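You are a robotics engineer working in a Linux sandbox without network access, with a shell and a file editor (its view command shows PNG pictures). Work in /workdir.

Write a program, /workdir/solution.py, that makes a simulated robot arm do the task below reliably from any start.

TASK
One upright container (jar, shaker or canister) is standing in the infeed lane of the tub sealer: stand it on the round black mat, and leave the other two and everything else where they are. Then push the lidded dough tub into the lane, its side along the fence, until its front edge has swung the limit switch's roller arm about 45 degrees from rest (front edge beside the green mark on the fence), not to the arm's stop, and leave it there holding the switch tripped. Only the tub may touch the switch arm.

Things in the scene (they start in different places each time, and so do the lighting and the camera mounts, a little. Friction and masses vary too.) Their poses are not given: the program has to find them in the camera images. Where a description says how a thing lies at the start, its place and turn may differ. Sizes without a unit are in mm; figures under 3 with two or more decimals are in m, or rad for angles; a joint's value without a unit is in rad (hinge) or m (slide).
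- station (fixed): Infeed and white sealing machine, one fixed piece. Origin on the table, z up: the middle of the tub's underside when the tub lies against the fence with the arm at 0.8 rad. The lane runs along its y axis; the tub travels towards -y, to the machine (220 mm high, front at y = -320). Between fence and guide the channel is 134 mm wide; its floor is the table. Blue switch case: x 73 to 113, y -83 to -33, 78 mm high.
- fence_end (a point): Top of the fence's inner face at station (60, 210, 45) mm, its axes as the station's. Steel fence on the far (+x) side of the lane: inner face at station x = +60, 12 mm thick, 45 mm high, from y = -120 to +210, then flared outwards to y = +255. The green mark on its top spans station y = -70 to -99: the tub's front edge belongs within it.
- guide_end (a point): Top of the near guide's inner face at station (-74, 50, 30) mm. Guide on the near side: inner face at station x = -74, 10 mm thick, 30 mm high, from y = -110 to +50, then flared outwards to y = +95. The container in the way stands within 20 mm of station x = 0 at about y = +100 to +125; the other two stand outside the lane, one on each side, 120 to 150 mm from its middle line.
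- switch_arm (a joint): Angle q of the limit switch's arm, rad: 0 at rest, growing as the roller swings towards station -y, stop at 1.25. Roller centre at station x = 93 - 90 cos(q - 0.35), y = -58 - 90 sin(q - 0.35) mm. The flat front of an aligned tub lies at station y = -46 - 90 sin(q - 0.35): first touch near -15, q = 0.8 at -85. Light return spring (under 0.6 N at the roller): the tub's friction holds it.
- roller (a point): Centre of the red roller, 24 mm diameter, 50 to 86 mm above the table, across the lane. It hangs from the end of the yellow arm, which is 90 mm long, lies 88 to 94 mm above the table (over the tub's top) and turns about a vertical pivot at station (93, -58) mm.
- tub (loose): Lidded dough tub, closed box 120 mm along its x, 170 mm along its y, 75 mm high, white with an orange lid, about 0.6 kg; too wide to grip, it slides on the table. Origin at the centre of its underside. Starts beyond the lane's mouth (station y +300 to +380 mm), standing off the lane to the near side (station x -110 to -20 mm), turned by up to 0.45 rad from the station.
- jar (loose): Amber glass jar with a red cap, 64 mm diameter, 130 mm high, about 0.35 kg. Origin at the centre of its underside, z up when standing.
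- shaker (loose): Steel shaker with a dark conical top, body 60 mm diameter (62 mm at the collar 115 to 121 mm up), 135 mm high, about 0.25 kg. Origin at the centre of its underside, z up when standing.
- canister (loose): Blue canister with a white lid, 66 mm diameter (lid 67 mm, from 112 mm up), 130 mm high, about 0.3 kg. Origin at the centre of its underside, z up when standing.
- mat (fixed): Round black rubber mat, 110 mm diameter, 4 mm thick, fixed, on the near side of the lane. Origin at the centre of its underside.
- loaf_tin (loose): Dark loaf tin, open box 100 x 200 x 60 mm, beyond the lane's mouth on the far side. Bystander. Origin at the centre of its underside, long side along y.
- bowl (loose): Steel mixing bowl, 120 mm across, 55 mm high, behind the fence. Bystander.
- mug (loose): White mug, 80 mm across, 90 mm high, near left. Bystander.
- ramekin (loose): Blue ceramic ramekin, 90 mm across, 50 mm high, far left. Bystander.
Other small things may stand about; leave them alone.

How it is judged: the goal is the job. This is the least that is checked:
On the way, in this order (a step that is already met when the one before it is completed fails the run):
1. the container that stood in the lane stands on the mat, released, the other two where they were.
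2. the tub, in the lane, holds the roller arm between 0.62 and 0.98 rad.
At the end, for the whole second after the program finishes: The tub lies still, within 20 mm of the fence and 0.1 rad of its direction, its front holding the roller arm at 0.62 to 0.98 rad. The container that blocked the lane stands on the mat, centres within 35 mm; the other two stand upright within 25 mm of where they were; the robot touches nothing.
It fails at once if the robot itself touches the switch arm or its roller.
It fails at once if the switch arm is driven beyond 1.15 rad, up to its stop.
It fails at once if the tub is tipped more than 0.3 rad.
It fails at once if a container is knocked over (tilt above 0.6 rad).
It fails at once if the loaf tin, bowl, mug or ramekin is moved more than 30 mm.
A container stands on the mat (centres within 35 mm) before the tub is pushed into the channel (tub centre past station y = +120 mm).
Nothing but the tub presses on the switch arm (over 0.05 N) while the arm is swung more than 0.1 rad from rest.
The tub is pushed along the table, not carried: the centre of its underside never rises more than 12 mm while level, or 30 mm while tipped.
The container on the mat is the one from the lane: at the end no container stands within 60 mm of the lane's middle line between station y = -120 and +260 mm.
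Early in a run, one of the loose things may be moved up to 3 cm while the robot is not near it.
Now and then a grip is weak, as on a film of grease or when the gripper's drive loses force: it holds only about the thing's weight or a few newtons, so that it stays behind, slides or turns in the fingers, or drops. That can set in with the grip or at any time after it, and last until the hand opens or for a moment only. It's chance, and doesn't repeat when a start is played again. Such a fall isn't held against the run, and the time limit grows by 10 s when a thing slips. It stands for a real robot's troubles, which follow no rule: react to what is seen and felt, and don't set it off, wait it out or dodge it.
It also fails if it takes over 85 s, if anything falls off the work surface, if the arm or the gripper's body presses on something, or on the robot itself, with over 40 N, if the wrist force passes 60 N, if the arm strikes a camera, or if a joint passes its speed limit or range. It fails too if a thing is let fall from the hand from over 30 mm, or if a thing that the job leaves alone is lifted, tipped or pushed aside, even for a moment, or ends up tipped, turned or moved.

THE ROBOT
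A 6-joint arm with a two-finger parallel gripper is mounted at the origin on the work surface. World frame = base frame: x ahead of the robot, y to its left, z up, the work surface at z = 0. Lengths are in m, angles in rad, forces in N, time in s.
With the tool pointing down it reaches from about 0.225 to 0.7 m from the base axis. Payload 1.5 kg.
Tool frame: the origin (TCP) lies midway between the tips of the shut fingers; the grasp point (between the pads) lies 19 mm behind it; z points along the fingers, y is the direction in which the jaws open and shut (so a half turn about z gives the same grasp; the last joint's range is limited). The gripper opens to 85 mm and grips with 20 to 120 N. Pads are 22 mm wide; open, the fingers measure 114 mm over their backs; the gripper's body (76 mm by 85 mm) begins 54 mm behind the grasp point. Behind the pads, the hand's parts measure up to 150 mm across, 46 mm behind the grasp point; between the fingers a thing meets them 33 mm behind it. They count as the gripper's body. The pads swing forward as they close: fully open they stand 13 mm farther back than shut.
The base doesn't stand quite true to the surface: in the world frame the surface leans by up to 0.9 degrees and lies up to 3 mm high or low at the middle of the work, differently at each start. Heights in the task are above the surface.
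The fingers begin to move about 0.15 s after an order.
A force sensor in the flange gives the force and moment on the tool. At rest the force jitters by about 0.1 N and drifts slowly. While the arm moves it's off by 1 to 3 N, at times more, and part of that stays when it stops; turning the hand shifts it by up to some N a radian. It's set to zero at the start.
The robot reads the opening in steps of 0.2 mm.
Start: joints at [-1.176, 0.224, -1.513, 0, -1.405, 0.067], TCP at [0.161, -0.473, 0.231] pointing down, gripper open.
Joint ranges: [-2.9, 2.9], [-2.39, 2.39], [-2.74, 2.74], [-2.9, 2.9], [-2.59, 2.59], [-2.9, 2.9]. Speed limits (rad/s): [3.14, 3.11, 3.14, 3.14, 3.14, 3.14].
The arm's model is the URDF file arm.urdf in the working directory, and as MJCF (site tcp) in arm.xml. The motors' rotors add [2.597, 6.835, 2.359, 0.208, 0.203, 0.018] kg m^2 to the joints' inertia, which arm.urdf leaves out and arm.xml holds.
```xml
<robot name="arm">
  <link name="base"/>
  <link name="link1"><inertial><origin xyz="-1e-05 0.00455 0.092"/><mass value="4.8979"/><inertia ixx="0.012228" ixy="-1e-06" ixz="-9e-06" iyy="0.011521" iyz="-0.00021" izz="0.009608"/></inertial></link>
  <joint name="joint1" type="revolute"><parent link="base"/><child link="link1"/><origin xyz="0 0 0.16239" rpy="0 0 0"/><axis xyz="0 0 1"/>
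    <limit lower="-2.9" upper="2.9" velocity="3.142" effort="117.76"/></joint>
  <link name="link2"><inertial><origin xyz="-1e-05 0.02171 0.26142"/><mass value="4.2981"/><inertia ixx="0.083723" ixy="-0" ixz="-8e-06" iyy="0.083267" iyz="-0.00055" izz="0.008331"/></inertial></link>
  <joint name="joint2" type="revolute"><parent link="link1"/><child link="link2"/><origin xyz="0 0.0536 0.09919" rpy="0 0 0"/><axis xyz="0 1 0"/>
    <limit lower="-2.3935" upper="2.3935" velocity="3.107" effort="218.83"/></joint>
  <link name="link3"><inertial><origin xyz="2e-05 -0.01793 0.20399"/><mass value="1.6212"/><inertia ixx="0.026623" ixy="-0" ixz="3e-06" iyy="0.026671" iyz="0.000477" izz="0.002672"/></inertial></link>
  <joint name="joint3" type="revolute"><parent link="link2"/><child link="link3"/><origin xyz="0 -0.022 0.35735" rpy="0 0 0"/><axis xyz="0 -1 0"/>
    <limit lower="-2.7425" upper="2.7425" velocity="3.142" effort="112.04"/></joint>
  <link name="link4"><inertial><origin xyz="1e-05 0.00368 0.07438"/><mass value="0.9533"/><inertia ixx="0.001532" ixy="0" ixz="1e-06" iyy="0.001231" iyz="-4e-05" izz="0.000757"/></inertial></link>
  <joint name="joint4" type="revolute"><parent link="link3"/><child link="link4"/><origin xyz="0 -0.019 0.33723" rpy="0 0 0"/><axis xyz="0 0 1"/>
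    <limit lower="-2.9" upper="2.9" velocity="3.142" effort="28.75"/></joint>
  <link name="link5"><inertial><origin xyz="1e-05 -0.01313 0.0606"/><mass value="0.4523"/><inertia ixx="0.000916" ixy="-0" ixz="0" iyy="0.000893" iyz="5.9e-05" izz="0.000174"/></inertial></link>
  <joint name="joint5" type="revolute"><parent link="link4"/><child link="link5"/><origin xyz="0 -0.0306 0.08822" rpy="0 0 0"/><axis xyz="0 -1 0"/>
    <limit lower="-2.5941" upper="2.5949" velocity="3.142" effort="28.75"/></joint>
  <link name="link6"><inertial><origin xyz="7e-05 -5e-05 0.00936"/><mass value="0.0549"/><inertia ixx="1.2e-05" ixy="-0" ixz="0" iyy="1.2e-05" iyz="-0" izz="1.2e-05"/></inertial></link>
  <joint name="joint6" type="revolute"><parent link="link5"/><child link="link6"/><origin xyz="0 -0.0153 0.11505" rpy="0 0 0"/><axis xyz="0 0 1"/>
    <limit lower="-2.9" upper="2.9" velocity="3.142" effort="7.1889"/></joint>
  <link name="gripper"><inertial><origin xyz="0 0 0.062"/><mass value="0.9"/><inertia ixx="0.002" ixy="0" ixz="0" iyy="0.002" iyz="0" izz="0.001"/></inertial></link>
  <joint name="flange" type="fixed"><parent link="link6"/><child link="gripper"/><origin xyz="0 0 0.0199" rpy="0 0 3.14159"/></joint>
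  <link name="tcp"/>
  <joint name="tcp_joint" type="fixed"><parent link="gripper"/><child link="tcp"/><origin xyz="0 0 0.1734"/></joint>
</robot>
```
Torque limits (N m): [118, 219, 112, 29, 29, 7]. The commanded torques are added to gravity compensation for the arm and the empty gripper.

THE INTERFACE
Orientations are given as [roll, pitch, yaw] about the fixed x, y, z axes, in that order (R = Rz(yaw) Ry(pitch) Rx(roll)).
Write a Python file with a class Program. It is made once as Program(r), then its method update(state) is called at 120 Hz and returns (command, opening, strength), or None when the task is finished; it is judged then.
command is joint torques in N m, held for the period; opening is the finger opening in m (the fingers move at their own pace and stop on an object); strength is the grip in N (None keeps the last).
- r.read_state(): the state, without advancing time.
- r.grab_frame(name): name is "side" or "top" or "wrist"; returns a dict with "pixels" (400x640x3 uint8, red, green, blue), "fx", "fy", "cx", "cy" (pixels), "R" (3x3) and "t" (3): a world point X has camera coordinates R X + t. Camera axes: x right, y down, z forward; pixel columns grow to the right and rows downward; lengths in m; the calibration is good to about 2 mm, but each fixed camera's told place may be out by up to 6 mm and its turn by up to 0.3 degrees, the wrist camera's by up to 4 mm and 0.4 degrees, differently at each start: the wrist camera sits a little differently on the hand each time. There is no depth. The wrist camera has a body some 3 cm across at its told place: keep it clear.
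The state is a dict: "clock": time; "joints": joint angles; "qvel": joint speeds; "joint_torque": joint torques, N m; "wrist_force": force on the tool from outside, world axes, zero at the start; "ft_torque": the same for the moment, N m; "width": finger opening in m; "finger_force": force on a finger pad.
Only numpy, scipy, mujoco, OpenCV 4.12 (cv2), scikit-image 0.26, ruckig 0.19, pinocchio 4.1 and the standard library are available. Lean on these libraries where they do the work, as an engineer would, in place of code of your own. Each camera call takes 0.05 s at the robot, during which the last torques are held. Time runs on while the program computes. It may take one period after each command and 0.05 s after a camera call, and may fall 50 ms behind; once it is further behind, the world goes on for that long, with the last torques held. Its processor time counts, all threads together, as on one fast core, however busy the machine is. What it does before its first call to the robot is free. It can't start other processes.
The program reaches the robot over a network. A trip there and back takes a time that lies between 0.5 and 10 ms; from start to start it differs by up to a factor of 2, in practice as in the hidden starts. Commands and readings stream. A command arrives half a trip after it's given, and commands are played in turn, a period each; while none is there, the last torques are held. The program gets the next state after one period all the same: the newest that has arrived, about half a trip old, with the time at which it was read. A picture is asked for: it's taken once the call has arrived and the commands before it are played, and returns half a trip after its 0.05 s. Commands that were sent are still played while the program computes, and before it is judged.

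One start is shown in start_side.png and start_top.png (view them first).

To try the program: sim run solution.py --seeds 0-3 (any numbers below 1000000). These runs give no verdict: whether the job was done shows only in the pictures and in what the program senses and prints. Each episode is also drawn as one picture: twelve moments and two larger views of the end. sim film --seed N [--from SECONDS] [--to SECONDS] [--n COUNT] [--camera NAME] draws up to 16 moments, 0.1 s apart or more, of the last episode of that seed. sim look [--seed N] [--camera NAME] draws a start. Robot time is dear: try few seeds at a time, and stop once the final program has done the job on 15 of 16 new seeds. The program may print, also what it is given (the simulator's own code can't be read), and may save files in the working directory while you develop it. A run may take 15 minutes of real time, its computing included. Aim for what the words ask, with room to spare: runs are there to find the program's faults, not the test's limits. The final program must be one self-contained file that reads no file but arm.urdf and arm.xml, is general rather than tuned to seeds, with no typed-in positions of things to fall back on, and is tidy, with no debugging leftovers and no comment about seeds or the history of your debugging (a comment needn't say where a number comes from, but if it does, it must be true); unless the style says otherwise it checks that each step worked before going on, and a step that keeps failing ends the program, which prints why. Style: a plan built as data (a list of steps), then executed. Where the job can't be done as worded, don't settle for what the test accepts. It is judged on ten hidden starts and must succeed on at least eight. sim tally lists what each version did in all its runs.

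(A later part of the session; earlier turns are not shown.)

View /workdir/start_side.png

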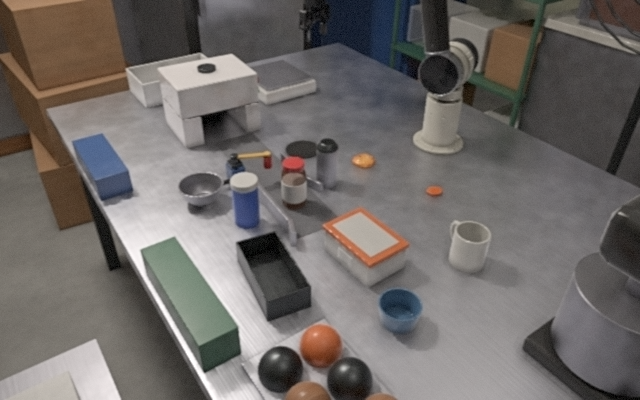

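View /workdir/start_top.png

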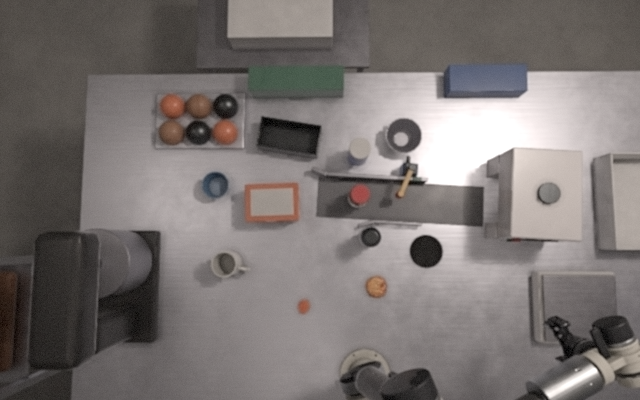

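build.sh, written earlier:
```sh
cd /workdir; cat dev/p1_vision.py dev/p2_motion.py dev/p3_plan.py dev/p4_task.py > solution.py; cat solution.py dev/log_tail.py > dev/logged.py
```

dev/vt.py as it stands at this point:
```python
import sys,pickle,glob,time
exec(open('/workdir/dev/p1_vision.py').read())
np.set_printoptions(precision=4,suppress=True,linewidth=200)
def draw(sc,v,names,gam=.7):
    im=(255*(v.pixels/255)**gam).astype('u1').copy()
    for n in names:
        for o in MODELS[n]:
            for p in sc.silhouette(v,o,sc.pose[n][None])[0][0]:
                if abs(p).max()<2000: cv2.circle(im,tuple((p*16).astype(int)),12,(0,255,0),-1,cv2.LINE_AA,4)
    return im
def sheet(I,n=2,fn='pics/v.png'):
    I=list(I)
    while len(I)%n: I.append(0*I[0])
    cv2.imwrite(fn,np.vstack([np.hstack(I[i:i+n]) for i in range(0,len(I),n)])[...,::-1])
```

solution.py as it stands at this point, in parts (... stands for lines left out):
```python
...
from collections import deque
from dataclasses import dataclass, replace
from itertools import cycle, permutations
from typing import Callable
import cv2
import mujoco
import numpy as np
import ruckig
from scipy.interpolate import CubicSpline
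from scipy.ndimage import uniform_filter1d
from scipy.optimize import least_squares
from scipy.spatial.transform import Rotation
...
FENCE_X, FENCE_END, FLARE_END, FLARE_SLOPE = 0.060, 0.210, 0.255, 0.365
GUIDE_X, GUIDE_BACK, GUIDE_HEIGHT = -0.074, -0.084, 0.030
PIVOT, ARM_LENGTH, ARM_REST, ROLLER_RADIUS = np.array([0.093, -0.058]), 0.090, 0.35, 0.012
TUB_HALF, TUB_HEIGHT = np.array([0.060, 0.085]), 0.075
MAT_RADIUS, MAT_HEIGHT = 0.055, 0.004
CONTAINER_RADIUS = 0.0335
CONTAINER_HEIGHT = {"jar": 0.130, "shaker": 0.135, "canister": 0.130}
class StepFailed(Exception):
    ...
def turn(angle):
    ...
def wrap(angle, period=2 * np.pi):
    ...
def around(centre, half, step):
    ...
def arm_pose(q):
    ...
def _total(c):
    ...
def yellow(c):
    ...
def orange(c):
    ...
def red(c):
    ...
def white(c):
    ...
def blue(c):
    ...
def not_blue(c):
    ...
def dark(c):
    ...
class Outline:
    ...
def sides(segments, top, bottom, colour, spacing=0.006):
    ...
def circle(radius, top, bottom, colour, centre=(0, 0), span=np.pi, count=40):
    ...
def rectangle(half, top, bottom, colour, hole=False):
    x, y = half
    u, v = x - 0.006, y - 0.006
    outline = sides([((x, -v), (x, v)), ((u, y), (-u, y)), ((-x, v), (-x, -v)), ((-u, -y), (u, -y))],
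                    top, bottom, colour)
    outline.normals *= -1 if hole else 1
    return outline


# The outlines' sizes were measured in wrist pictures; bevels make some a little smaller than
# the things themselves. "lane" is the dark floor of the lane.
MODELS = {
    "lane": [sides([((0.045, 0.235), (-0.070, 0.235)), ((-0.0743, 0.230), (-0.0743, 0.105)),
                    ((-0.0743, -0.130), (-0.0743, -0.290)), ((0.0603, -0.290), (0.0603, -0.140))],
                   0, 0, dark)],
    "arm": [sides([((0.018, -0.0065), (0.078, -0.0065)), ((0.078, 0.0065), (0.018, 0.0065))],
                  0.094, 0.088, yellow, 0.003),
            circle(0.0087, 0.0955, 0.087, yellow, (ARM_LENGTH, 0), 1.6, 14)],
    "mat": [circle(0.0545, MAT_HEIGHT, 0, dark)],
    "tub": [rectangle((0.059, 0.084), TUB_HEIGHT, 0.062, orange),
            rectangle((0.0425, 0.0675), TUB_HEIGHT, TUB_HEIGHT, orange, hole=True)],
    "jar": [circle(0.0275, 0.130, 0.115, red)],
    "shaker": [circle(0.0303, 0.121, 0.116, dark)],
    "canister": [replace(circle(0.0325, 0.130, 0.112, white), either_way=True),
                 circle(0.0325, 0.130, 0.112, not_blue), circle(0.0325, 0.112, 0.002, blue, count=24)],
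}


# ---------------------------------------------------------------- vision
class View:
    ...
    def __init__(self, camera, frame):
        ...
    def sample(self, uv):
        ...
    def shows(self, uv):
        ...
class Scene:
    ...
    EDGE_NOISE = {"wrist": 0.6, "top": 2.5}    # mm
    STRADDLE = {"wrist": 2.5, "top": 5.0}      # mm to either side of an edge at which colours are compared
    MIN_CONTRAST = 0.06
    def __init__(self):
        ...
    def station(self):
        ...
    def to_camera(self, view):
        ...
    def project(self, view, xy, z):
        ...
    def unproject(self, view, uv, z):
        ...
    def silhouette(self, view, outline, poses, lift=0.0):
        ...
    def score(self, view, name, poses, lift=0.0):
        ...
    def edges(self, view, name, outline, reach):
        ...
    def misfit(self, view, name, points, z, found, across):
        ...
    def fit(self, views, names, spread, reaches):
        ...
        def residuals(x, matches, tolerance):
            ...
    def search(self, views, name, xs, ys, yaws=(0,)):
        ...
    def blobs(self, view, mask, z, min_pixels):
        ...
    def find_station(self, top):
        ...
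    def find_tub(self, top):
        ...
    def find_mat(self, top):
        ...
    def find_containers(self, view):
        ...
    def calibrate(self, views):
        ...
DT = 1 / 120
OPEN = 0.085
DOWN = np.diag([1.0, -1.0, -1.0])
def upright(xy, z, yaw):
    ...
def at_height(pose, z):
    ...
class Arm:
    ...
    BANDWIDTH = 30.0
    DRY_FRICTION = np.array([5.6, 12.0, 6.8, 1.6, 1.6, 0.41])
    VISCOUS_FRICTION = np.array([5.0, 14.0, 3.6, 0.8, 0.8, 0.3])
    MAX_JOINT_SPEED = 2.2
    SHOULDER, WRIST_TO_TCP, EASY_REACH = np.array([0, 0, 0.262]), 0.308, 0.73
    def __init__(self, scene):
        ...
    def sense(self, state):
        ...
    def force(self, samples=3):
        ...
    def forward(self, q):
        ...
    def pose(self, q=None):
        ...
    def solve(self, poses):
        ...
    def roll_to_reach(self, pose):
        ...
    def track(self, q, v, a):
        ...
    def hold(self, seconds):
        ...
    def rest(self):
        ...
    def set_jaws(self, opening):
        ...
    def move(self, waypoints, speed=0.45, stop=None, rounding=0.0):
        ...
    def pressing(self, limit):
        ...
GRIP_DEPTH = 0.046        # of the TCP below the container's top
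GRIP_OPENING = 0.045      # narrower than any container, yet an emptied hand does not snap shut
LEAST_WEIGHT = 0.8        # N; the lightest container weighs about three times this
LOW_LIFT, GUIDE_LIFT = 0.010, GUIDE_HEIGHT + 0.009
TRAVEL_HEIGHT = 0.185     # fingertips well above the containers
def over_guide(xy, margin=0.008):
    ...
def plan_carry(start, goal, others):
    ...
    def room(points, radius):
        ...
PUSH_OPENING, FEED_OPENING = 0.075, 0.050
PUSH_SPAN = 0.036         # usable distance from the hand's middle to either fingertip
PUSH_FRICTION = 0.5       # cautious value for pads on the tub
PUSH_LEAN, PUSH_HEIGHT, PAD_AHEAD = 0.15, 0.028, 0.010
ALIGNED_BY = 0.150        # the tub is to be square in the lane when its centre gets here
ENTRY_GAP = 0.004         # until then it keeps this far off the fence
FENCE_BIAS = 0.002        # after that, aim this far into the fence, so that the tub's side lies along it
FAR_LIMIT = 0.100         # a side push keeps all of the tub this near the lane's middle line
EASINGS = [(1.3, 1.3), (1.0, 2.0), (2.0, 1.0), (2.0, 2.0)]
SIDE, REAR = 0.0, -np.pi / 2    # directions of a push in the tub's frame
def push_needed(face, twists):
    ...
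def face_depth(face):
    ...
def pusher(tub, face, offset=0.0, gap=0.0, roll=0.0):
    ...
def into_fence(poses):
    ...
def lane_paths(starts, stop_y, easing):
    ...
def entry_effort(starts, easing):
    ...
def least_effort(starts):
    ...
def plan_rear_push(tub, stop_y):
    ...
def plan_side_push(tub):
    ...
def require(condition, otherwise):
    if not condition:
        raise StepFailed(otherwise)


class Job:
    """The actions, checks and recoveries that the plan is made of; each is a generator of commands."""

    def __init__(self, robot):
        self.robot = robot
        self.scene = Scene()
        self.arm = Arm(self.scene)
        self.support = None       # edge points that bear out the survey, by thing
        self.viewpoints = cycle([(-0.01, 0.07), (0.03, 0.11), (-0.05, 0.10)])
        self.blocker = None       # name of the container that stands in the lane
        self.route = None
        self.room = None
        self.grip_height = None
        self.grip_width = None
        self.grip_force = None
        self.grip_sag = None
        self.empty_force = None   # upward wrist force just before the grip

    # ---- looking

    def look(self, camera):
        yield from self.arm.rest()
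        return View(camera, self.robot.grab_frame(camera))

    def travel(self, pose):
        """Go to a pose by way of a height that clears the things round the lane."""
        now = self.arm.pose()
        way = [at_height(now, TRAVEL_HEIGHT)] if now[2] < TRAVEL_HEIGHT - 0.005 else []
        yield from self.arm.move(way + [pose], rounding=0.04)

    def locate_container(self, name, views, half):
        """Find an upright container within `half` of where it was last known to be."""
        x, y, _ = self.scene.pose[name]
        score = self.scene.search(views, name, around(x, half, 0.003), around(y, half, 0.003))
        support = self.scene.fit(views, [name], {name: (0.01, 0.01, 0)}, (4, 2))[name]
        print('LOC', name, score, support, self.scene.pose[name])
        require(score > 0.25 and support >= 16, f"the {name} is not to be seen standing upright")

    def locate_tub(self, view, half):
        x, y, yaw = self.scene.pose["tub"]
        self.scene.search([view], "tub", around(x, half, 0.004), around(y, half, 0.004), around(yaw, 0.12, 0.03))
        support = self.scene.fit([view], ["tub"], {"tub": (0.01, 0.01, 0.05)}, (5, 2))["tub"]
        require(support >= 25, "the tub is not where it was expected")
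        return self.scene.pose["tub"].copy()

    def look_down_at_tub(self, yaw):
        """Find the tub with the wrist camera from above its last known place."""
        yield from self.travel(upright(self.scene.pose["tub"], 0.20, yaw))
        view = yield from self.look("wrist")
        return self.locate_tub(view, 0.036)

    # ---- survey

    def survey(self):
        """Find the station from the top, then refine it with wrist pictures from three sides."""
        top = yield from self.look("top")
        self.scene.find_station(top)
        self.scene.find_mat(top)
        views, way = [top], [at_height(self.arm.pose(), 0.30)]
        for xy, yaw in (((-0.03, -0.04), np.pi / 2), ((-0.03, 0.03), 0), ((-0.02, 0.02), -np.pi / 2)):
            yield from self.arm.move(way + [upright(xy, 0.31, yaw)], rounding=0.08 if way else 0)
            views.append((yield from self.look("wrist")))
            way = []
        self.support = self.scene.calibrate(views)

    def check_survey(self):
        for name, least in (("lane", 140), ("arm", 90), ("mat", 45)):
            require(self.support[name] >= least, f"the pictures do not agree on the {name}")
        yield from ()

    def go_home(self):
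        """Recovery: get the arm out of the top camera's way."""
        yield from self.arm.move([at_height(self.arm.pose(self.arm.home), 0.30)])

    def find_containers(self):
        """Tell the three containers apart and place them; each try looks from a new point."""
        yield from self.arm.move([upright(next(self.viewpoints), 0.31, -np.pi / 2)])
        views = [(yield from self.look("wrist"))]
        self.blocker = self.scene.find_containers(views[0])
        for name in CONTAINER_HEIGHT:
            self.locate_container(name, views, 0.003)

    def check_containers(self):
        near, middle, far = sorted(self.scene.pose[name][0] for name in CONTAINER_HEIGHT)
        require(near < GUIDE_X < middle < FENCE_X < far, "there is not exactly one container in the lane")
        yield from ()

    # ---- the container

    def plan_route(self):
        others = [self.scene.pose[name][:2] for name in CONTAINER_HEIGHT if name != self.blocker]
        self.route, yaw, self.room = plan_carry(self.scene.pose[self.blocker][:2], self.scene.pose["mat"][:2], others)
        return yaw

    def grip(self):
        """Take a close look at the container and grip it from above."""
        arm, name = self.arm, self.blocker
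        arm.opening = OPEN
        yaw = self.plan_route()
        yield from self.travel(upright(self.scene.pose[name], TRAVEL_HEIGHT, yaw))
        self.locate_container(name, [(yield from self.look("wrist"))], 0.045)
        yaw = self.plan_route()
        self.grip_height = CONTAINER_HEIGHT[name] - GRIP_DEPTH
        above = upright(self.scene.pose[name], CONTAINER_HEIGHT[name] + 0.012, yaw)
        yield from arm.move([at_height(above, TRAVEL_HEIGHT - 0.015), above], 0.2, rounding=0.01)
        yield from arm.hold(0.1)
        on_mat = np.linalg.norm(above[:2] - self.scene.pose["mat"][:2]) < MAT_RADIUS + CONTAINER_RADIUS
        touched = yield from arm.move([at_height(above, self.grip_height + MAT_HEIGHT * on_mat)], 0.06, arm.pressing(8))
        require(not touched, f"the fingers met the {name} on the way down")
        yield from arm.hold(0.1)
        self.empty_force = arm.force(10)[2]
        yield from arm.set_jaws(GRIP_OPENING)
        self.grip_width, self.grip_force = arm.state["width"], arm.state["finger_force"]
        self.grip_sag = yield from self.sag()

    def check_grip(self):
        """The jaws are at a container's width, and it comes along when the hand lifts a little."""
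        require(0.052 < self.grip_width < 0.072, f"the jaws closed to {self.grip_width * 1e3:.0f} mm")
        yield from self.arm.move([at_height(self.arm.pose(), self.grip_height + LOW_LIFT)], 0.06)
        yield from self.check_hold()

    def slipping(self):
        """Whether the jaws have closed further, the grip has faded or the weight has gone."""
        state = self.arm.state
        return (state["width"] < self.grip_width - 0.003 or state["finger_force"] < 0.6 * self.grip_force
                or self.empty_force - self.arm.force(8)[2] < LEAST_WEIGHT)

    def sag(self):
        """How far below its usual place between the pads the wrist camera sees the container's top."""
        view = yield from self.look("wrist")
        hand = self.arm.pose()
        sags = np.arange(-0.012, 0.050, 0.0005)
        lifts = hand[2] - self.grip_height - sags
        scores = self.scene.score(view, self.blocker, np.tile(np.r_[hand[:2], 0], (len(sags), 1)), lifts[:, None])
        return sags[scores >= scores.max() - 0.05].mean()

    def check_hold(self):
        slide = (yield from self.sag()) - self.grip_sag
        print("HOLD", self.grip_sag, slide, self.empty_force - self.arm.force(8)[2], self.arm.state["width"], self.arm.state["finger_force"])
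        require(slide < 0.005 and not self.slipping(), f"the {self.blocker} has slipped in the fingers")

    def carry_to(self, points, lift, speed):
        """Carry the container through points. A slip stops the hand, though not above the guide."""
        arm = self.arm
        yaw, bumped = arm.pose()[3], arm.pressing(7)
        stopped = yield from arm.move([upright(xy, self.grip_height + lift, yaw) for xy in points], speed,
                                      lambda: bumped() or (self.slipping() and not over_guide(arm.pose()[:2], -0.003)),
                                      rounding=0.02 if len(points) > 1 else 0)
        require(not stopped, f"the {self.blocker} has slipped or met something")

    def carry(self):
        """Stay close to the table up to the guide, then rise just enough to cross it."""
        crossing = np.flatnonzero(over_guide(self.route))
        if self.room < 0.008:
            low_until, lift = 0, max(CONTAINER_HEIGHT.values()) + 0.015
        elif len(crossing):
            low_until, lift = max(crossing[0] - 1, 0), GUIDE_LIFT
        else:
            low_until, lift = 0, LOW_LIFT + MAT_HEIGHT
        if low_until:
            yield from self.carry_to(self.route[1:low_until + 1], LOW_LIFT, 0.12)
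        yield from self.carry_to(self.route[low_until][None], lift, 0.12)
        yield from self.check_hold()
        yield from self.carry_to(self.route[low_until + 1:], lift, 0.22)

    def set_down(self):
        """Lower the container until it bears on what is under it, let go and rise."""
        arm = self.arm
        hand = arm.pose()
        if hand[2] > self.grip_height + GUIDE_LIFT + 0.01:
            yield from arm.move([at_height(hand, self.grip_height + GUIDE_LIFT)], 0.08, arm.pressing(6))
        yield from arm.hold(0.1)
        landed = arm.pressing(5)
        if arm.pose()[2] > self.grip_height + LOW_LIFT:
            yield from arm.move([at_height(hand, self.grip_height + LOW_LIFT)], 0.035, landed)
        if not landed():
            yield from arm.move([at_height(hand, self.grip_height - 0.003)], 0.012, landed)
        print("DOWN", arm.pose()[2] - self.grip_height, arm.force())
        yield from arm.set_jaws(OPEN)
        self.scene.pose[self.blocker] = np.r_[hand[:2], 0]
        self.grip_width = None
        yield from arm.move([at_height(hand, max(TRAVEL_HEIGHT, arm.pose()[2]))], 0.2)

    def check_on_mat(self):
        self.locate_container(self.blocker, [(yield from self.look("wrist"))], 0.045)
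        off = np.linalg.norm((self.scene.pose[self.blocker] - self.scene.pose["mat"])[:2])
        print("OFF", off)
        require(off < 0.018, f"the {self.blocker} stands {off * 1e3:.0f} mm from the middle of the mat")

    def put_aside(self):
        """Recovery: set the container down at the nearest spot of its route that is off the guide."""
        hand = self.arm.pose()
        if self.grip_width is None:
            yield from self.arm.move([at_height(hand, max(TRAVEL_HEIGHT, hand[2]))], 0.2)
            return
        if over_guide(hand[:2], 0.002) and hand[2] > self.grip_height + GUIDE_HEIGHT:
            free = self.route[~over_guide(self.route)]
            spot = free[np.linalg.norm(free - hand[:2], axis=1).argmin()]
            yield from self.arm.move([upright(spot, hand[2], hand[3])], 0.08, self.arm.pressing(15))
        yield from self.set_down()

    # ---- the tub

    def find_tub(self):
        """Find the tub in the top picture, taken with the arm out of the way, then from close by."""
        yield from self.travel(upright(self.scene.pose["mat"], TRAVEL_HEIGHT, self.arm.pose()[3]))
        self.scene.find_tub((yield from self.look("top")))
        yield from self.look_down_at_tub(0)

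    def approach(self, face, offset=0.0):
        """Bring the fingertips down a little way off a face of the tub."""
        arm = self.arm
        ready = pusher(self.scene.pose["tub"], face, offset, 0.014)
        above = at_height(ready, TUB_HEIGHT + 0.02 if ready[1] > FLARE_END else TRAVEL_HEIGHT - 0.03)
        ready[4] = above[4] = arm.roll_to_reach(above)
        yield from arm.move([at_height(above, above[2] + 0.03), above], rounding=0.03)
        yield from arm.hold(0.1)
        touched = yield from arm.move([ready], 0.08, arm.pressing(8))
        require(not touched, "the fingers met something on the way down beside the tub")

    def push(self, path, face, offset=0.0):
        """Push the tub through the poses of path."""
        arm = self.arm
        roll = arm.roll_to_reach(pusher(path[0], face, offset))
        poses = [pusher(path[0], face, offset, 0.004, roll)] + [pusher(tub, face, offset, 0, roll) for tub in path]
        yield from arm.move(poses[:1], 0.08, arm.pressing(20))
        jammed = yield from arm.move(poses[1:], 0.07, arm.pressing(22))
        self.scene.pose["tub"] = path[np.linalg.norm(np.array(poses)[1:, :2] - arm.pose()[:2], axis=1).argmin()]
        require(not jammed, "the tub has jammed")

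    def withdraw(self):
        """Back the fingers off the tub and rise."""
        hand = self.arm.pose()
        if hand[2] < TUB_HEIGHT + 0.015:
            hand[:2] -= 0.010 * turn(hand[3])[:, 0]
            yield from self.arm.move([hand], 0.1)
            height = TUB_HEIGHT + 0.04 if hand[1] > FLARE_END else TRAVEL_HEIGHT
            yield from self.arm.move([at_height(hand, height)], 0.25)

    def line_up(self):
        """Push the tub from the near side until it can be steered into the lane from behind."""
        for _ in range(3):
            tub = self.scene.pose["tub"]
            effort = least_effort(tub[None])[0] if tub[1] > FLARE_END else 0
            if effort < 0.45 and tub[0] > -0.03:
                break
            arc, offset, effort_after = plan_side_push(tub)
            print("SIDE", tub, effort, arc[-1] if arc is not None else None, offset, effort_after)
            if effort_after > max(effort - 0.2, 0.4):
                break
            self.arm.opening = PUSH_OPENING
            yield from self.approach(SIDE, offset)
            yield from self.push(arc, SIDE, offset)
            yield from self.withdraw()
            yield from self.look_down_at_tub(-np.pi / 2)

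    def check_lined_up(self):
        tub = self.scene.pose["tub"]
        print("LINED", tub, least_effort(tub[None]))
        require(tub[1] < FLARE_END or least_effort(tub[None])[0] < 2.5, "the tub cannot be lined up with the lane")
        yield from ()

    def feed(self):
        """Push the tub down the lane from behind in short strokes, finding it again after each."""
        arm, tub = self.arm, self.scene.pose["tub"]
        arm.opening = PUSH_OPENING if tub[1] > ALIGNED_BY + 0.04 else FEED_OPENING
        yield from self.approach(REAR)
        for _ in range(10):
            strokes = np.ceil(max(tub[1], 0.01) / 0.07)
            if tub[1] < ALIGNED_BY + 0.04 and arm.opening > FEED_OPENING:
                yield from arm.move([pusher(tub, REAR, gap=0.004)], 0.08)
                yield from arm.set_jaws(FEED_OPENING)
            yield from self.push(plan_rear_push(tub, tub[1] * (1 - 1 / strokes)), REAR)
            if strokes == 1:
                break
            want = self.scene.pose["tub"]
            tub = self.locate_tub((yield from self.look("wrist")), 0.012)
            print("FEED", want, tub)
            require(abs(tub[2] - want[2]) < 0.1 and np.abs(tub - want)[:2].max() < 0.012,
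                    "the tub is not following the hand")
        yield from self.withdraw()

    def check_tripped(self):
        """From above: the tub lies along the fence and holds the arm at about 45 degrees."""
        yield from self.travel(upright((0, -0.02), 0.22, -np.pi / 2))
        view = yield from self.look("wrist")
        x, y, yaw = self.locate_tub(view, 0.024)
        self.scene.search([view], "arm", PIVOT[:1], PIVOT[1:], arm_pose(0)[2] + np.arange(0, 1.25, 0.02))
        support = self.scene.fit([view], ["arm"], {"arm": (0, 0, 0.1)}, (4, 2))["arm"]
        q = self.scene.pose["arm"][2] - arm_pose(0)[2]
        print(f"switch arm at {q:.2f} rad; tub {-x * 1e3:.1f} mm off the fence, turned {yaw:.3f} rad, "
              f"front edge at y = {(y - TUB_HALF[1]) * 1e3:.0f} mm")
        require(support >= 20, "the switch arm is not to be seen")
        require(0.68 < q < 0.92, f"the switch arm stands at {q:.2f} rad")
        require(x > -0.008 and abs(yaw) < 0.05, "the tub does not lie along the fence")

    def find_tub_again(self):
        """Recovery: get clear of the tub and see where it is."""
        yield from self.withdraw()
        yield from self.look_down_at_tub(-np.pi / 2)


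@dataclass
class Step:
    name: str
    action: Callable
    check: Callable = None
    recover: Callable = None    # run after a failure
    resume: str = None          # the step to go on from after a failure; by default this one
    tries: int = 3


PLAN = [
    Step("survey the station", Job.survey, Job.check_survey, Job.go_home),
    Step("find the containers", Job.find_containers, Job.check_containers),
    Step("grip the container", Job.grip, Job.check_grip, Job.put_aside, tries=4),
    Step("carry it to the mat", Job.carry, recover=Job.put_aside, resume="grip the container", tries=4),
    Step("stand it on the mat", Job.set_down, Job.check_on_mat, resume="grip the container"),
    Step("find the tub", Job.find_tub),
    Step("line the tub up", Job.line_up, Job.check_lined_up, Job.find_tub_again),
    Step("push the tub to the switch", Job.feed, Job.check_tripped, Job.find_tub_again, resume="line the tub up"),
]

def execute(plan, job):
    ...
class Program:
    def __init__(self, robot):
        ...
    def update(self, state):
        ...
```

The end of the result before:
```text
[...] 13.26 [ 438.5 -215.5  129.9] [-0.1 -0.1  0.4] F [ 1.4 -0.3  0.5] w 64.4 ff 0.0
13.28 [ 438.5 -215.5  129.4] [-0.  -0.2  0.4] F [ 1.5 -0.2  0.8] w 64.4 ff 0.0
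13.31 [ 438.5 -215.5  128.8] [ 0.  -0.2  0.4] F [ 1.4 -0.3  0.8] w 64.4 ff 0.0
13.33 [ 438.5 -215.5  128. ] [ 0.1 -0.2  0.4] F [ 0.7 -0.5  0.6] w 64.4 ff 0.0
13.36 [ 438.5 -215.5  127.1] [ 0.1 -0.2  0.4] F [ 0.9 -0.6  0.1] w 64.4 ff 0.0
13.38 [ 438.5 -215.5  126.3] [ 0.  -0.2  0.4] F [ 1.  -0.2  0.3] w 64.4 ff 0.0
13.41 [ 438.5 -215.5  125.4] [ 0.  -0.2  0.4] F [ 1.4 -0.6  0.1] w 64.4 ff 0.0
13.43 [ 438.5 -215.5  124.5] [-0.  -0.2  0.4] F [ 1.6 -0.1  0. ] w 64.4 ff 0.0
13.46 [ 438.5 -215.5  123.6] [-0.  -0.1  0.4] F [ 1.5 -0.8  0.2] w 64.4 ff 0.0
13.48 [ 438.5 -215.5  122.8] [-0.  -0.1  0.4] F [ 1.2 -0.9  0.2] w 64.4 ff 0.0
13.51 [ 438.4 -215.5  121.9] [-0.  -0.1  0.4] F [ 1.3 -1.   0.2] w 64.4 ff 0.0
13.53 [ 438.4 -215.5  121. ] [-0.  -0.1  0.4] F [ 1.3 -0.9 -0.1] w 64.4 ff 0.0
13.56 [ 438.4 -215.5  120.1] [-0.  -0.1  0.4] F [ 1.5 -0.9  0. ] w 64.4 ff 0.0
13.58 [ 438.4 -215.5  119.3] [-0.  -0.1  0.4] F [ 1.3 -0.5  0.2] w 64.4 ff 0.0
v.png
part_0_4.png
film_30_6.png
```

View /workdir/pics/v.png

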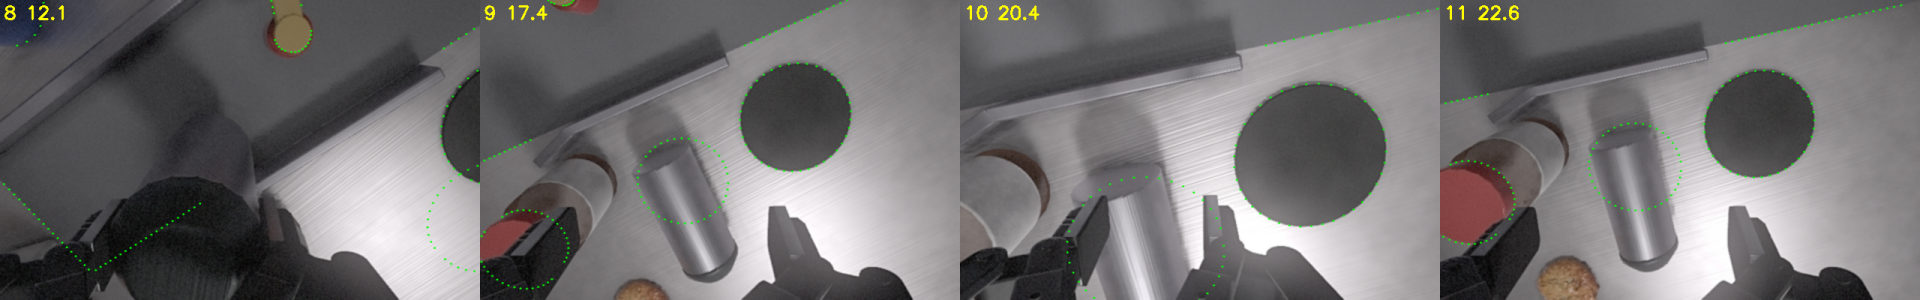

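```bash
cd /workdir; cat > dev/t10.py <<'E'
exec(open('dev/vt.py').read());exec(open('solution.py').read())
F,L,P=pickle.load(open('data/run_1876890.pkl','rb'));j=Job(None)
for i in (9,11,13):
    j.scene.pose=dict(F[i]['pose']);j.locate_container('shaker',[View('wrist',F[i])],.045)
E
python dev/t10.py
python - <<'E'
exec(open('dev/ed.py').read())
import re
s=open('dev/p4_task.py').read()
s=re.sub(r''' +print\(["'](LOC|HOLD|DOWN|OFF|SIDE|LINED|FEED)["'].*\n''','',s)
open('dev/p4_task.py','w').write(s)
sub('dev/p1_vision.py',('''count=24)],
}
''','''count=24)],
}
# Least match of a container that stands upright. Only about half of a blue edge is ever in view.
UPRIGHT_SCORE = {"jar": 0.55, "shaker": 0.6, "canister": 0.3}
'''))
sub('dev/p4_task.py',
("score > 0.25 and","score > UPRIGHT_SCORE[name] and"),
("        self.grip_force = None\n",""),
('self.grip_width, self.grip_force = arm.state["width"], arm.state["finger_force"]','self.grip_width = arm.state["width"]'),
("0.6 * self.grip_force","0.7 * self.arm.strength"),
('''        hand = self.arm.pose()
        if self.grip_width is None:
            yield from self.arm.move([at_height(hand, max(TRAVEL_HEIGHT, hand[2]))], 0.2)
            return
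''','''        hand = self.arm.pose()
        if self.grip_width is None or self.arm.state["width"] < GRIP_OPENING + 0.003:
            yield from self.let_go()
            return
'''),
('''        yield from arm.set_jaws(OPEN)
        self.scene.pose[self.blocker] = np.r_[hand[:2], 0]
        self.grip_width = None
        yield from arm.move([at_height(hand, max(TRAVEL_HEIGHT, arm.pose()[2]))], 0.2)
''','''        yield from self.let_go()

    def let_go(self):
        hand = self.arm.pose()
        if self.grip_width is not None:
            self.scene.pose[self.blocker] = np.r_[hand[:2], 0]
            self.grip_width = None
        yield from self.arm.set_jaws(OPEN)
        yield from self.arm.move([at_height(hand, max(TRAVEL_HEIGHT, hand[2]))], 0.2)
'''),
('''        require(off < 0.018''','''        print(f"the {self.blocker} stands {off * 1e3:.0f} mm from the middle of the mat")
        require(off < 0.018'''),
('''f"the {self.blocker} stands {off * 1e3:.0f} mm from the middle of the mat")

''','''f"the {self.blocker} is not well on the mat")

'''),
('''        yield from self.look_down_at_tub(-np.pi / 2)


@dataclass''','''        yield from self.look_down_at_tub(-np.pi / 2)

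    # ---- the rest of the scene

    def check_others(self):
        """The two containers beside the lane still stand where they were."""
        self.arm.opening = OPEN
        yield from self.go_to_viewpoint()
        view = yield from self.look("wrist")
        for name, before in self.others.items():
            self.locate_container(name, [view], 0.03)
            moved = np.linalg.norm(self.scene.pose[name][:2] - before)
            print(f"the {name} stands {moved * 1e3:.0f} mm from where it was")
            require(moved < 0.01, f"the {name} has been moved")


@dataclass'''),
('''    def find_containers(self):
        """Tell the three containers apart and place them; each try looks from a new point."""
        yield from self.arm.move([upright(next(self.viewpoints), 0.31, -np.pi / 2)])
''','''    def go_to_viewpoint(self):
        """Go where the wrist camera sees across the lane; each call takes the next such point."""
        yield from self.arm.move([upright(next(self.viewpoints), 0.31, -np.pi / 2)])

    def find_containers(self):
        """Tell the three containers apart and place them."""
        yield from self.go_to_viewpoint()
'''),
('''            self.locate_container(name, views, 0.003)
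''','''            self.locate_container(name, views, 0.003)
        self.others = {name: self.scene.pose[name][:2] for name in CONTAINER_HEIGHT if name != self.blocker}
'''),
('''        others = [self.scene.pose[name][:2] for name in CONTAINER_HEIGHT if name != self.blocker]
        self.route, yaw, self.room = plan_carry(self.scene.pose[self.blocker][:2], self.scene.pose["mat"][:2], others)
''','''        start, goal = self.scene.pose[self.blocker][:2], self.scene.pose["mat"][:2]
        self.route, yaw, self.room = plan_carry(start, goal, list(self.others.values()))
'''),
('''        self.route = None
        self.room = None
        self.grip_height = None
        self.grip_width = None
        self.grip_sag = None
''','''        self.others = None        # where the other two stand, by name
        self.route = None         # points from the blocker to the mat
        self.room = None          # least clearance along them
        self.grip_height = None   # of the TCP when the held container stands on the table
        self.grip_width = None    # None while nothing is gripped
        self.grip_sag = None
'''),
('''resume="line the tub up"),
''','''resume="line the tub up"),
    Step("check the other containers", Job.check_others, tries=2),
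'''),
("(-0.01, 0.07), (0.03, 0.11), (-0.05, 0.10)","(-0.01, 0.07), (-0.02, 0.09), (0.03, 0.11), (-0.05, 0.10)"),
)
E
sh dev/build.sh; sed -n '/^# -* the job/,$p' solution.py; awk 'length>120' solution.py; wc -l solution.py
```

```text
LOC shaker 0.43286213 17 [-0.1345 -0.0511  0.    ]
LOC shaker 0.41647512 16 [-0.1362 -0.0425  0.    ]
LOC shaker 0.4018653 16 [-0.1394 -0.046   0.    ]
# ---------------------------------------------------------------- the job

def require(condition, otherwise):
    if not condition:
        raise StepFailed(otherwise)


class Job:
    """The actions, checks and recoveries that the plan is made of; each is a generator of commands."""

    def __init__(self, robot):
        self.robot = robot
        self.scene = Scene()
        self.arm = Arm(self.scene)
        self.support = None       # edge points that bear out the survey, by thing
        self.viewpoints = cycle([(-0.01, 0.07), (-0.02, 0.09), (0.03, 0.11), (-0.05, 0.10)])
        self.blocker = None       # name of the container that stands in the lane
        self.others = None        # where the other two stand, by name
        self.route = None         # points from the blocker to the mat
        self.room = None          # least clearance along them
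        self.grip_height = None   # of the TCP when the held container stands on the table
        self.grip_width = None    # None while nothing is gripped
        self.grip_sag = None
        self.empty_force = None   # upward wrist force just before the grip

    # ---- looking

    def look(self, camera):
        yield from self.arm.rest()
        return View(camera, self.robot.grab_frame(camera))

    def travel(self, pose):
        """Go to a pose by way of a height that clears the things round the lane."""
        now = self.arm.pose()
        way = [at_height(now, TRAVEL_HEIGHT)] if now[2] < TRAVEL_HEIGHT - 0.005 else []
        yield from self.arm.move(way + [pose], rounding=0.04)

    def locate_container(self, name, views, half):
        """Find an upright container within `half` of where it was last known to be."""
        x, y, _ = self.scene.pose[name]
        score = self.scene.search(views, name, around(x, half, 0.003), around(y, half, 0.003))
        support = self.scene.fit(views, [name], {name: (0.01, 0.01, 0)}, (4, 2))[name]
        require(score > UPRIGHT_SCORE[name] and support >= 16, f"the {name} is not to be seen standing upright")

    def locate_tub(self, view, half):
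        x, y, yaw = self.scene.pose["tub"]
        self.scene.search([view], "tub", around(x, half, 0.004), around(y, half, 0.004), around(yaw, 0.12, 0.03))
        support = self.scene.fit([view], ["tub"], {"tub": (0.01, 0.01, 0.05)}, (5, 2))["tub"]
        require(support >= 25, "the tub is not where it was expected")
        return self.scene.pose["tub"].copy()

    def look_down_at_tub(self, yaw):
        """Find the tub with the wrist camera from above its last known place."""
        yield from self.travel(upright(self.scene.pose["tub"], 0.20, yaw))
        view = yield from self.look("wrist")
        return self.locate_tub(view, 0.036)

    # ---- survey

    def survey(self):
        """Find the station from the top, then refine it with wrist pictures from three sides."""
        top = yield from self.look("top")
        self.scene.find_station(top)
        self.scene.find_mat(top)
        views, way = [top], [at_height(self.arm.pose(), 0.30)]
        for xy, yaw in (((-0.03, -0.04), np.pi / 2), ((-0.03, 0.03), 0), ((-0.02, 0.02), -np.pi / 2)):
            yield from self.arm.move(way + [upright(xy, 0.31, yaw)], rounding=0.08 if way else 0)
            views.append((yield from self.look("wrist")))
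            way = []
        self.support = self.scene.calibrate(views)

    def check_survey(self):
        for name, least in (("lane", 140), ("arm", 90), ("mat", 45)):
            require(self.support[name] >= least, f"the pictures do not agree on the {name}")
        yield from ()

    def go_home(self):
        """Recovery: get the arm out of the top camera's way."""
        yield from self.arm.move([at_height(self.arm.pose(self.arm.home), 0.30)])

    def go_to_viewpoint(self):
        """Go where the wrist camera sees across the lane; each call takes the next such point."""
        yield from self.arm.move([upright(next(self.viewpoints), 0.31, -np.pi / 2)])

    def find_containers(self):
        """Tell the three containers apart and place them."""
        yield from self.go_to_viewpoint()
        views = [(yield from self.look("wrist"))]
        self.blocker = self.scene.find_containers(views[0])
        for name in CONTAINER_HEIGHT:
            self.locate_container(name, views, 0.003)
        self.others = {name: self.scene.pose[name][:2] for name in CONTAINER_HEIGHT if name != self.blocker}

    def check_containers(self):
        near, middle, far = sorted(self.scene.pose[name][0] for name in CONTAINER_HEIGHT)
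        require(near < GUIDE_X < middle < FENCE_X < far, "there is not exactly one container in the lane")
        yield from ()

    # ---- the container

    def plan_route(self):
        start, goal = self.scene.pose[self.blocker][:2], self.scene.pose["mat"][:2]
        self.route, yaw, self.room = plan_carry(start, goal, list(self.others.values()))
        return yaw

    def grip(self):
        """Take a close look at the container and grip it from above."""
        arm, name = self.arm, self.blocker
        arm.opening = OPEN
        yaw = self.plan_route()
        yield from self.travel(upright(self.scene.pose[name], TRAVEL_HEIGHT, yaw))
        self.locate_container(name, [(yield from self.look("wrist"))], 0.045)
        yaw = self.plan_route()
        self.grip_height = CONTAINER_HEIGHT[name] - GRIP_DEPTH
        above = upright(self.scene.pose[name], CONTAINER_HEIGHT[name] + 0.012, yaw)
        yield from arm.move([at_height(above, TRAVEL_HEIGHT - 0.015), above], 0.2, rounding=0.01)
        yield from arm.hold(0.1)
        on_mat = np.linalg.norm(above[:2] - self.scene.pose["mat"][:2]) < MAT_RADIUS + CONTAINER_RADIUS
        touched = yield from arm.move([at_height(above, self.grip_height + MAT_HEIGHT * on_mat)], 0.06, arm.pressing(8))
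        require(not touched, f"the fingers met the {name} on the way down")
        yield from arm.hold(0.1)
        self.empty_force = arm.force(10)[2]
        yield from arm.set_jaws(GRIP_OPENING)
        self.grip_width = arm.state["width"]
        self.grip_sag = yield from self.sag()

    def check_grip(self):
        """The jaws are at a container's width, and it comes along when the hand lifts a little."""
        require(0.052 < self.grip_width < 0.072, f"the jaws closed to {self.grip_width * 1e3:.0f} mm")
        yield from self.arm.move([at_height(self.arm.pose(), self.grip_height + LOW_LIFT)], 0.06)
        yield from self.check_hold()

    def slipping(self):
        """Whether the jaws have closed further, the grip has faded or the weight has gone."""
        state = self.arm.state
        return (state["width"] < self.grip_width - 0.003 or state["finger_force"] < 0.7 * self.arm.strength
                or self.empty_force - self.arm.force(8)[2] < LEAST_WEIGHT)

    def sag(self):
        """How far below its usual place between the pads the wrist camera sees the container's top."""
        view = yield from self.look("wrist")
        hand = self.arm.pose()
        sags = np.arange(-0.012, 0.050, 0.0005)
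        lifts = hand[2] - self.grip_height - sags
        scores = self.scene.score(view, self.blocker, np.tile(np.r_[hand[:2], 0], (len(sags), 1)), lifts[:, None])
        return sags[scores >= scores.max() - 0.05].mean()

    def check_hold(self):
        slide = (yield from self.sag()) - self.grip_sag
        require(slide < 0.005 and not self.slipping(), f"the {self.blocker} has slipped in the fingers")

    def carry_to(self, points, lift, speed):
        """Carry the container through points. A slip stops the hand, though not above the guide."""
        arm = self.arm
        yaw, bumped = arm.pose()[3], arm.pressing(7)
        stopped = yield from arm.move([upright(xy, self.grip_height + lift, yaw) for xy in points], speed,
                                      lambda: bumped() or (self.slipping() and not over_guide(arm.pose()[:2], -0.003)),
                                      rounding=0.02 if len(points) > 1 else 0)
        require(not stopped, f"the {self.blocker} has slipped or met something")

    def carry(self):
        """Stay close to the table up to the guide, then rise just enough to cross it."""
        crossing = np.flatnonzero(over_guide(self.route))
        if self.room < 0.008:
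            low_until, lift = 0, max(CONTAINER_HEIGHT.values()) + 0.015
        elif len(crossing):
            low_until, lift = max(crossing[0] - 1, 0), GUIDE_LIFT
        else:
            low_until, lift = 0, LOW_LIFT + MAT_HEIGHT
        if low_until:
            yield from self.carry_to(self.route[1:low_until + 1], LOW_LIFT, 0.12)
        yield from self.carry_to(self.route[low_until][None], lift, 0.12)
        yield from self.check_hold()
        yield from self.carry_to(self.route[low_until + 1:], lift, 0.22)

    def set_down(self):
        """Lower the container until it bears on what is under it, let go and rise."""
        arm = self.arm
        hand = arm.pose()
        if hand[2] > self.grip_height + GUIDE_LIFT + 0.01:
            yield from arm.move([at_height(hand, self.grip_height + GUIDE_LIFT)], 0.08, arm.pressing(6))
        yield from arm.hold(0.1)
        landed = arm.pressing(5)
        if arm.pose()[2] > self.grip_height + LOW_LIFT:
            yield from arm.move([at_height(hand, self.grip_height + LOW_LIFT)], 0.035, landed)
        if not landed():
            yield from arm.move([at_height(hand, self.grip_height - 0.003)], 0.012, landed)
        yield from self.let_go()

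    def let_go(self):
        hand = self.arm.pose()
        if self.grip_width is not None:
            self.scene.pose[self.blocker] = np.r_[hand[:2], 0]
            self.grip_width = None
        yield from self.arm.set_jaws(OPEN)
        yield from self.arm.move([at_height(hand, max(TRAVEL_HEIGHT, hand[2]))], 0.2)

    def check_on_mat(self):
        self.locate_container(self.blocker, [(yield from self.look("wrist"))], 0.045)
        off = np.linalg.norm((self.scene.pose[self.blocker] - self.scene.pose["mat"])[:2])
        print(f"the {self.blocker} stands {off * 1e3:.0f} mm from the middle of the mat")
        require(off < 0.018, f"the {self.blocker} is not well on the mat")

    def put_aside(self):
        """Recovery: set the container down at the nearest spot of its route that is off the guide."""
        hand = self.arm.pose()
        if self.grip_width is None or self.arm.state["width"] < GRIP_OPENING + 0.003:
            yield from self.let_go()
            return
        if over_guide(hand[:2], 0.002) and hand[2] > self.grip_height + GUIDE_HEIGHT:
            free = self.route[~over_guide(self.route)]
            spot = free[np.linalg.norm(free - hand[:2], axis=1).argmin()]
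            yield from self.arm.move([upright(spot, hand[2], hand[3])], 0.08, self.arm.pressing(15))
        yield from self.set_down()

    # ---- the tub

    def find_tub(self):
        """Find the tub in the top picture, taken with the arm out of the way, then from close by."""
        yield from self.travel(upright(self.scene.pose["mat"], TRAVEL_HEIGHT, self.arm.pose()[3]))
        self.scene.find_tub((yield from self.look("top")))
        yield from self.look_down_at_tub(0)

    def approach(self, face, offset=0.0):
        """Bring the fingertips down a little way off a face of the tub."""
        arm = self.arm
        ready = pusher(self.scene.pose["tub"], face, offset, 0.014)
        above = at_height(ready, TUB_HEIGHT + 0.02 if ready[1] > FLARE_END else TRAVEL_HEIGHT - 0.03)
        ready[4] = above[4] = arm.roll_to_reach(above)
        yield from arm.move([at_height(above, above[2] + 0.03), above], rounding=0.03)
        yield from arm.hold(0.1)
        touched = yield from arm.move([ready], 0.08, arm.pressing(8))
        require(not touched, "the fingers met something on the way down beside the tub")

    def push(self, path, face, offset=0.0):
        """Push the tub through the poses of path."""
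        arm = self.arm
        roll = arm.roll_to_reach(pusher(path[0], face, offset))
        poses = [pusher(path[0], face, offset, 0.004, roll)] + [pusher(tub, face, offset, 0, roll) for tub in path]
        yield from arm.move(poses[:1], 0.08, arm.pressing(20))
        jammed = yield from arm.move(poses[1:], 0.07, arm.pressing(22))
        self.scene.pose["tub"] = path[np.linalg.norm(np.array(poses)[1:, :2] - arm.pose()[:2], axis=1).argmin()]
        require(not jammed, "the tub has jammed")

    def withdraw(self):
        """Back the fingers off the tub and rise."""
        hand = self.arm.pose()
        if hand[2] < TUB_HEIGHT + 0.015:
            hand[:2] -= 0.010 * turn(hand[3])[:, 0]
            yield from self.arm.move([hand], 0.1)
            height = TUB_HEIGHT + 0.04 if hand[1] > FLARE_END else TRAVEL_HEIGHT
            yield from self.arm.move([at_height(hand, height)], 0.25)

    def line_up(self):
        """Push the tub from the near side until it can be steered into the lane from behind."""
        for _ in range(3):
            tub = self.scene.pose["tub"]
            effort = least_effort(tub[None])[0] if tub[1] > FLARE_END else 0
            if effort < 0.45 and tub[0] > -0.03:
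                break
            arc, offset, effort_after = plan_side_push(tub)
            if effort_after > max(effort - 0.2, 0.4):
                break
            self.arm.opening = PUSH_OPENING
            yield from self.approach(SIDE, offset)
            yield from self.push(arc, SIDE, offset)
            yield from self.withdraw()
            yield from self.look_down_at_tub(-np.pi / 2)

    def check_lined_up(self):
        tub = self.scene.pose["tub"]
        require(tub[1] < FLARE_END or least_effort(tub[None])[0] < 2.5, "the tub cannot be lined up with the lane")
        yield from ()

    def feed(self):
        """Push the tub down the lane from behind in short strokes, finding it again after each."""
        arm, tub = self.arm, self.scene.pose["tub"]
        arm.opening = PUSH_OPENING if tub[1] > ALIGNED_BY + 0.04 else FEED_OPENING
        yield from self.approach(REAR)
        for _ in range(10):
            strokes = np.ceil(max(tub[1], 0.01) / 0.07)
            if tub[1] < ALIGNED_BY + 0.04 and arm.opening > FEED_OPENING:
                yield from arm.move([pusher(tub, REAR, gap=0.004)], 0.08)
                yield from arm.set_jaws(FEED_OPENING)
            yield from self.push(plan_rear_push(tub, tub[1] * (1 - 1 / strokes)), REAR)
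            if strokes == 1:
                break
            want = self.scene.pose["tub"]
            tub = self.locate_tub((yield from self.look("wrist")), 0.012)
            require(abs(tub[2] - want[2]) < 0.1 and np.abs(tub - want)[:2].max() < 0.012,
                    "the tub is not following the hand")
        yield from self.withdraw()

    def check_tripped(self):
        """From above: the tub lies along the fence and holds the arm at about 45 degrees."""
        yield from self.travel(upright((0, -0.02), 0.22, -np.pi / 2))
        view = yield from self.look("wrist")
        x, y, yaw = self.locate_tub(view, 0.024)
        self.scene.search([view], "arm", PIVOT[:1], PIVOT[1:], arm_pose(0)[2] + np.arange(0, 1.25, 0.02))
        support = self.scene.fit([view], ["arm"], {"arm": (0, 0, 0.1)}, (4, 2))["arm"]
        q = self.scene.pose["arm"][2] - arm_pose(0)[2]
        print(f"switch arm at {q:.2f} rad; tub {-x * 1e3:.1f} mm off the fence, turned {yaw:.3f} rad, "
              f"front edge at y = {(y - TUB_HALF[1]) * 1e3:.0f} mm")
        require(support >= 20, "the switch arm is not to be seen")
        require(0.68 < q < 0.92, f"the switch arm stands at {q:.2f} rad")
        require(x > -0.008 and abs(yaw) < 0.05, "the tub does not lie along the fence")

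    def find_tub_again(self):
        """Recovery: get clear of the tub and see where it is."""
        yield from self.withdraw()
        yield from self.look_down_at_tub(-np.pi / 2)

    # ---- the rest of the scene

    def check_others(self):
        """The two containers beside the lane still stand where they were."""
        self.arm.opening = OPEN
        yield from self.go_to_viewpoint()
        view = yield from self.look("wrist")
        for name, before in self.others.items():
            self.locate_container(name, [view], 0.03)
            moved = np.linalg.norm(self.scene.pose[name][:2] - before)
            print(f"the {name} stands {moved * 1e3:.0f} mm from where it was")
            require(moved < 0.01, f"the {name} has been moved")


@dataclass
class Step:
    name: str
    action: Callable
    check: Callable = None
    recover: Callable = None    # run after a failure
    resume: str = None          # the step to go on from after a failure; by default this one
    tries: int = 3


PLAN = [
    Step("survey the station", Job.survey, Job.check_survey, Job.go_home),
    Step("find the containers", Job.find_containers, Job.check_containers),
    Step("grip the container", Job.grip, Job.check_grip, Job.put_aside, tries=4),
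    Step("carry it to the mat", Job.carry, recover=Job.put_aside, resume="grip the container", tries=4),
    Step("stand it on the mat", Job.set_down, Job.check_on_mat, resume="grip the container"),
    Step("find the tub", Job.find_tub),
    Step("line the tub up", Job.line_up, Job.check_lined_up, Job.find_tub_again),
    Step("push the tub to the switch", Job.feed, Job.check_tripped, Job.find_tub_again, resume="line the tub up"),
    Step("check the other containers", Job.check_others, tries=2),
]


def execute(plan, job):
    """Run the plan's steps in turn, recovering and resuming after a failure while tries remain."""
    names = [step.name for step in plan]
    failures = dict.fromkeys(names, 0)
    index = 0
    while index < len(plan):
        step = plan[index]
        try:
            yield from step.action(job)
            if step.check:
                yield from step.check(job)
            print(f"{job.arm.state['clock']:.1f} s: done: {step.name}")
            index += 1
            continue
        except StepFailed as why:
            failures[step.name] += 1
            print(f"{job.arm.state['clock']:.1f} s: failed: {step.name}: {why}")
        try:
            if step.recover:
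                yield from step.recover(job)
            require(failures[step.name] < step.tries, f"it has failed {step.tries} times")
        except StepFailed as why:
            print(f"giving up at '{step.name}': {why}")
            break
        index = names.index(step.resume or step.name)
    yield from job.arm.rest()


class Program:
    def __init__(self, robot):
        self.job = Job(robot)
        self.commands = execute(PLAN, self.job)

    def update(self, state):
        self.job.arm.sense(state)
        return next(self.commands, None)
    best = (effort + 0.5 * np.abs(sideways[arc]) + 0.2 * np.abs(place - offsets)[arc] / PUSH_SPAN + 0.002 * end).argmin()
1067 solution.py
```

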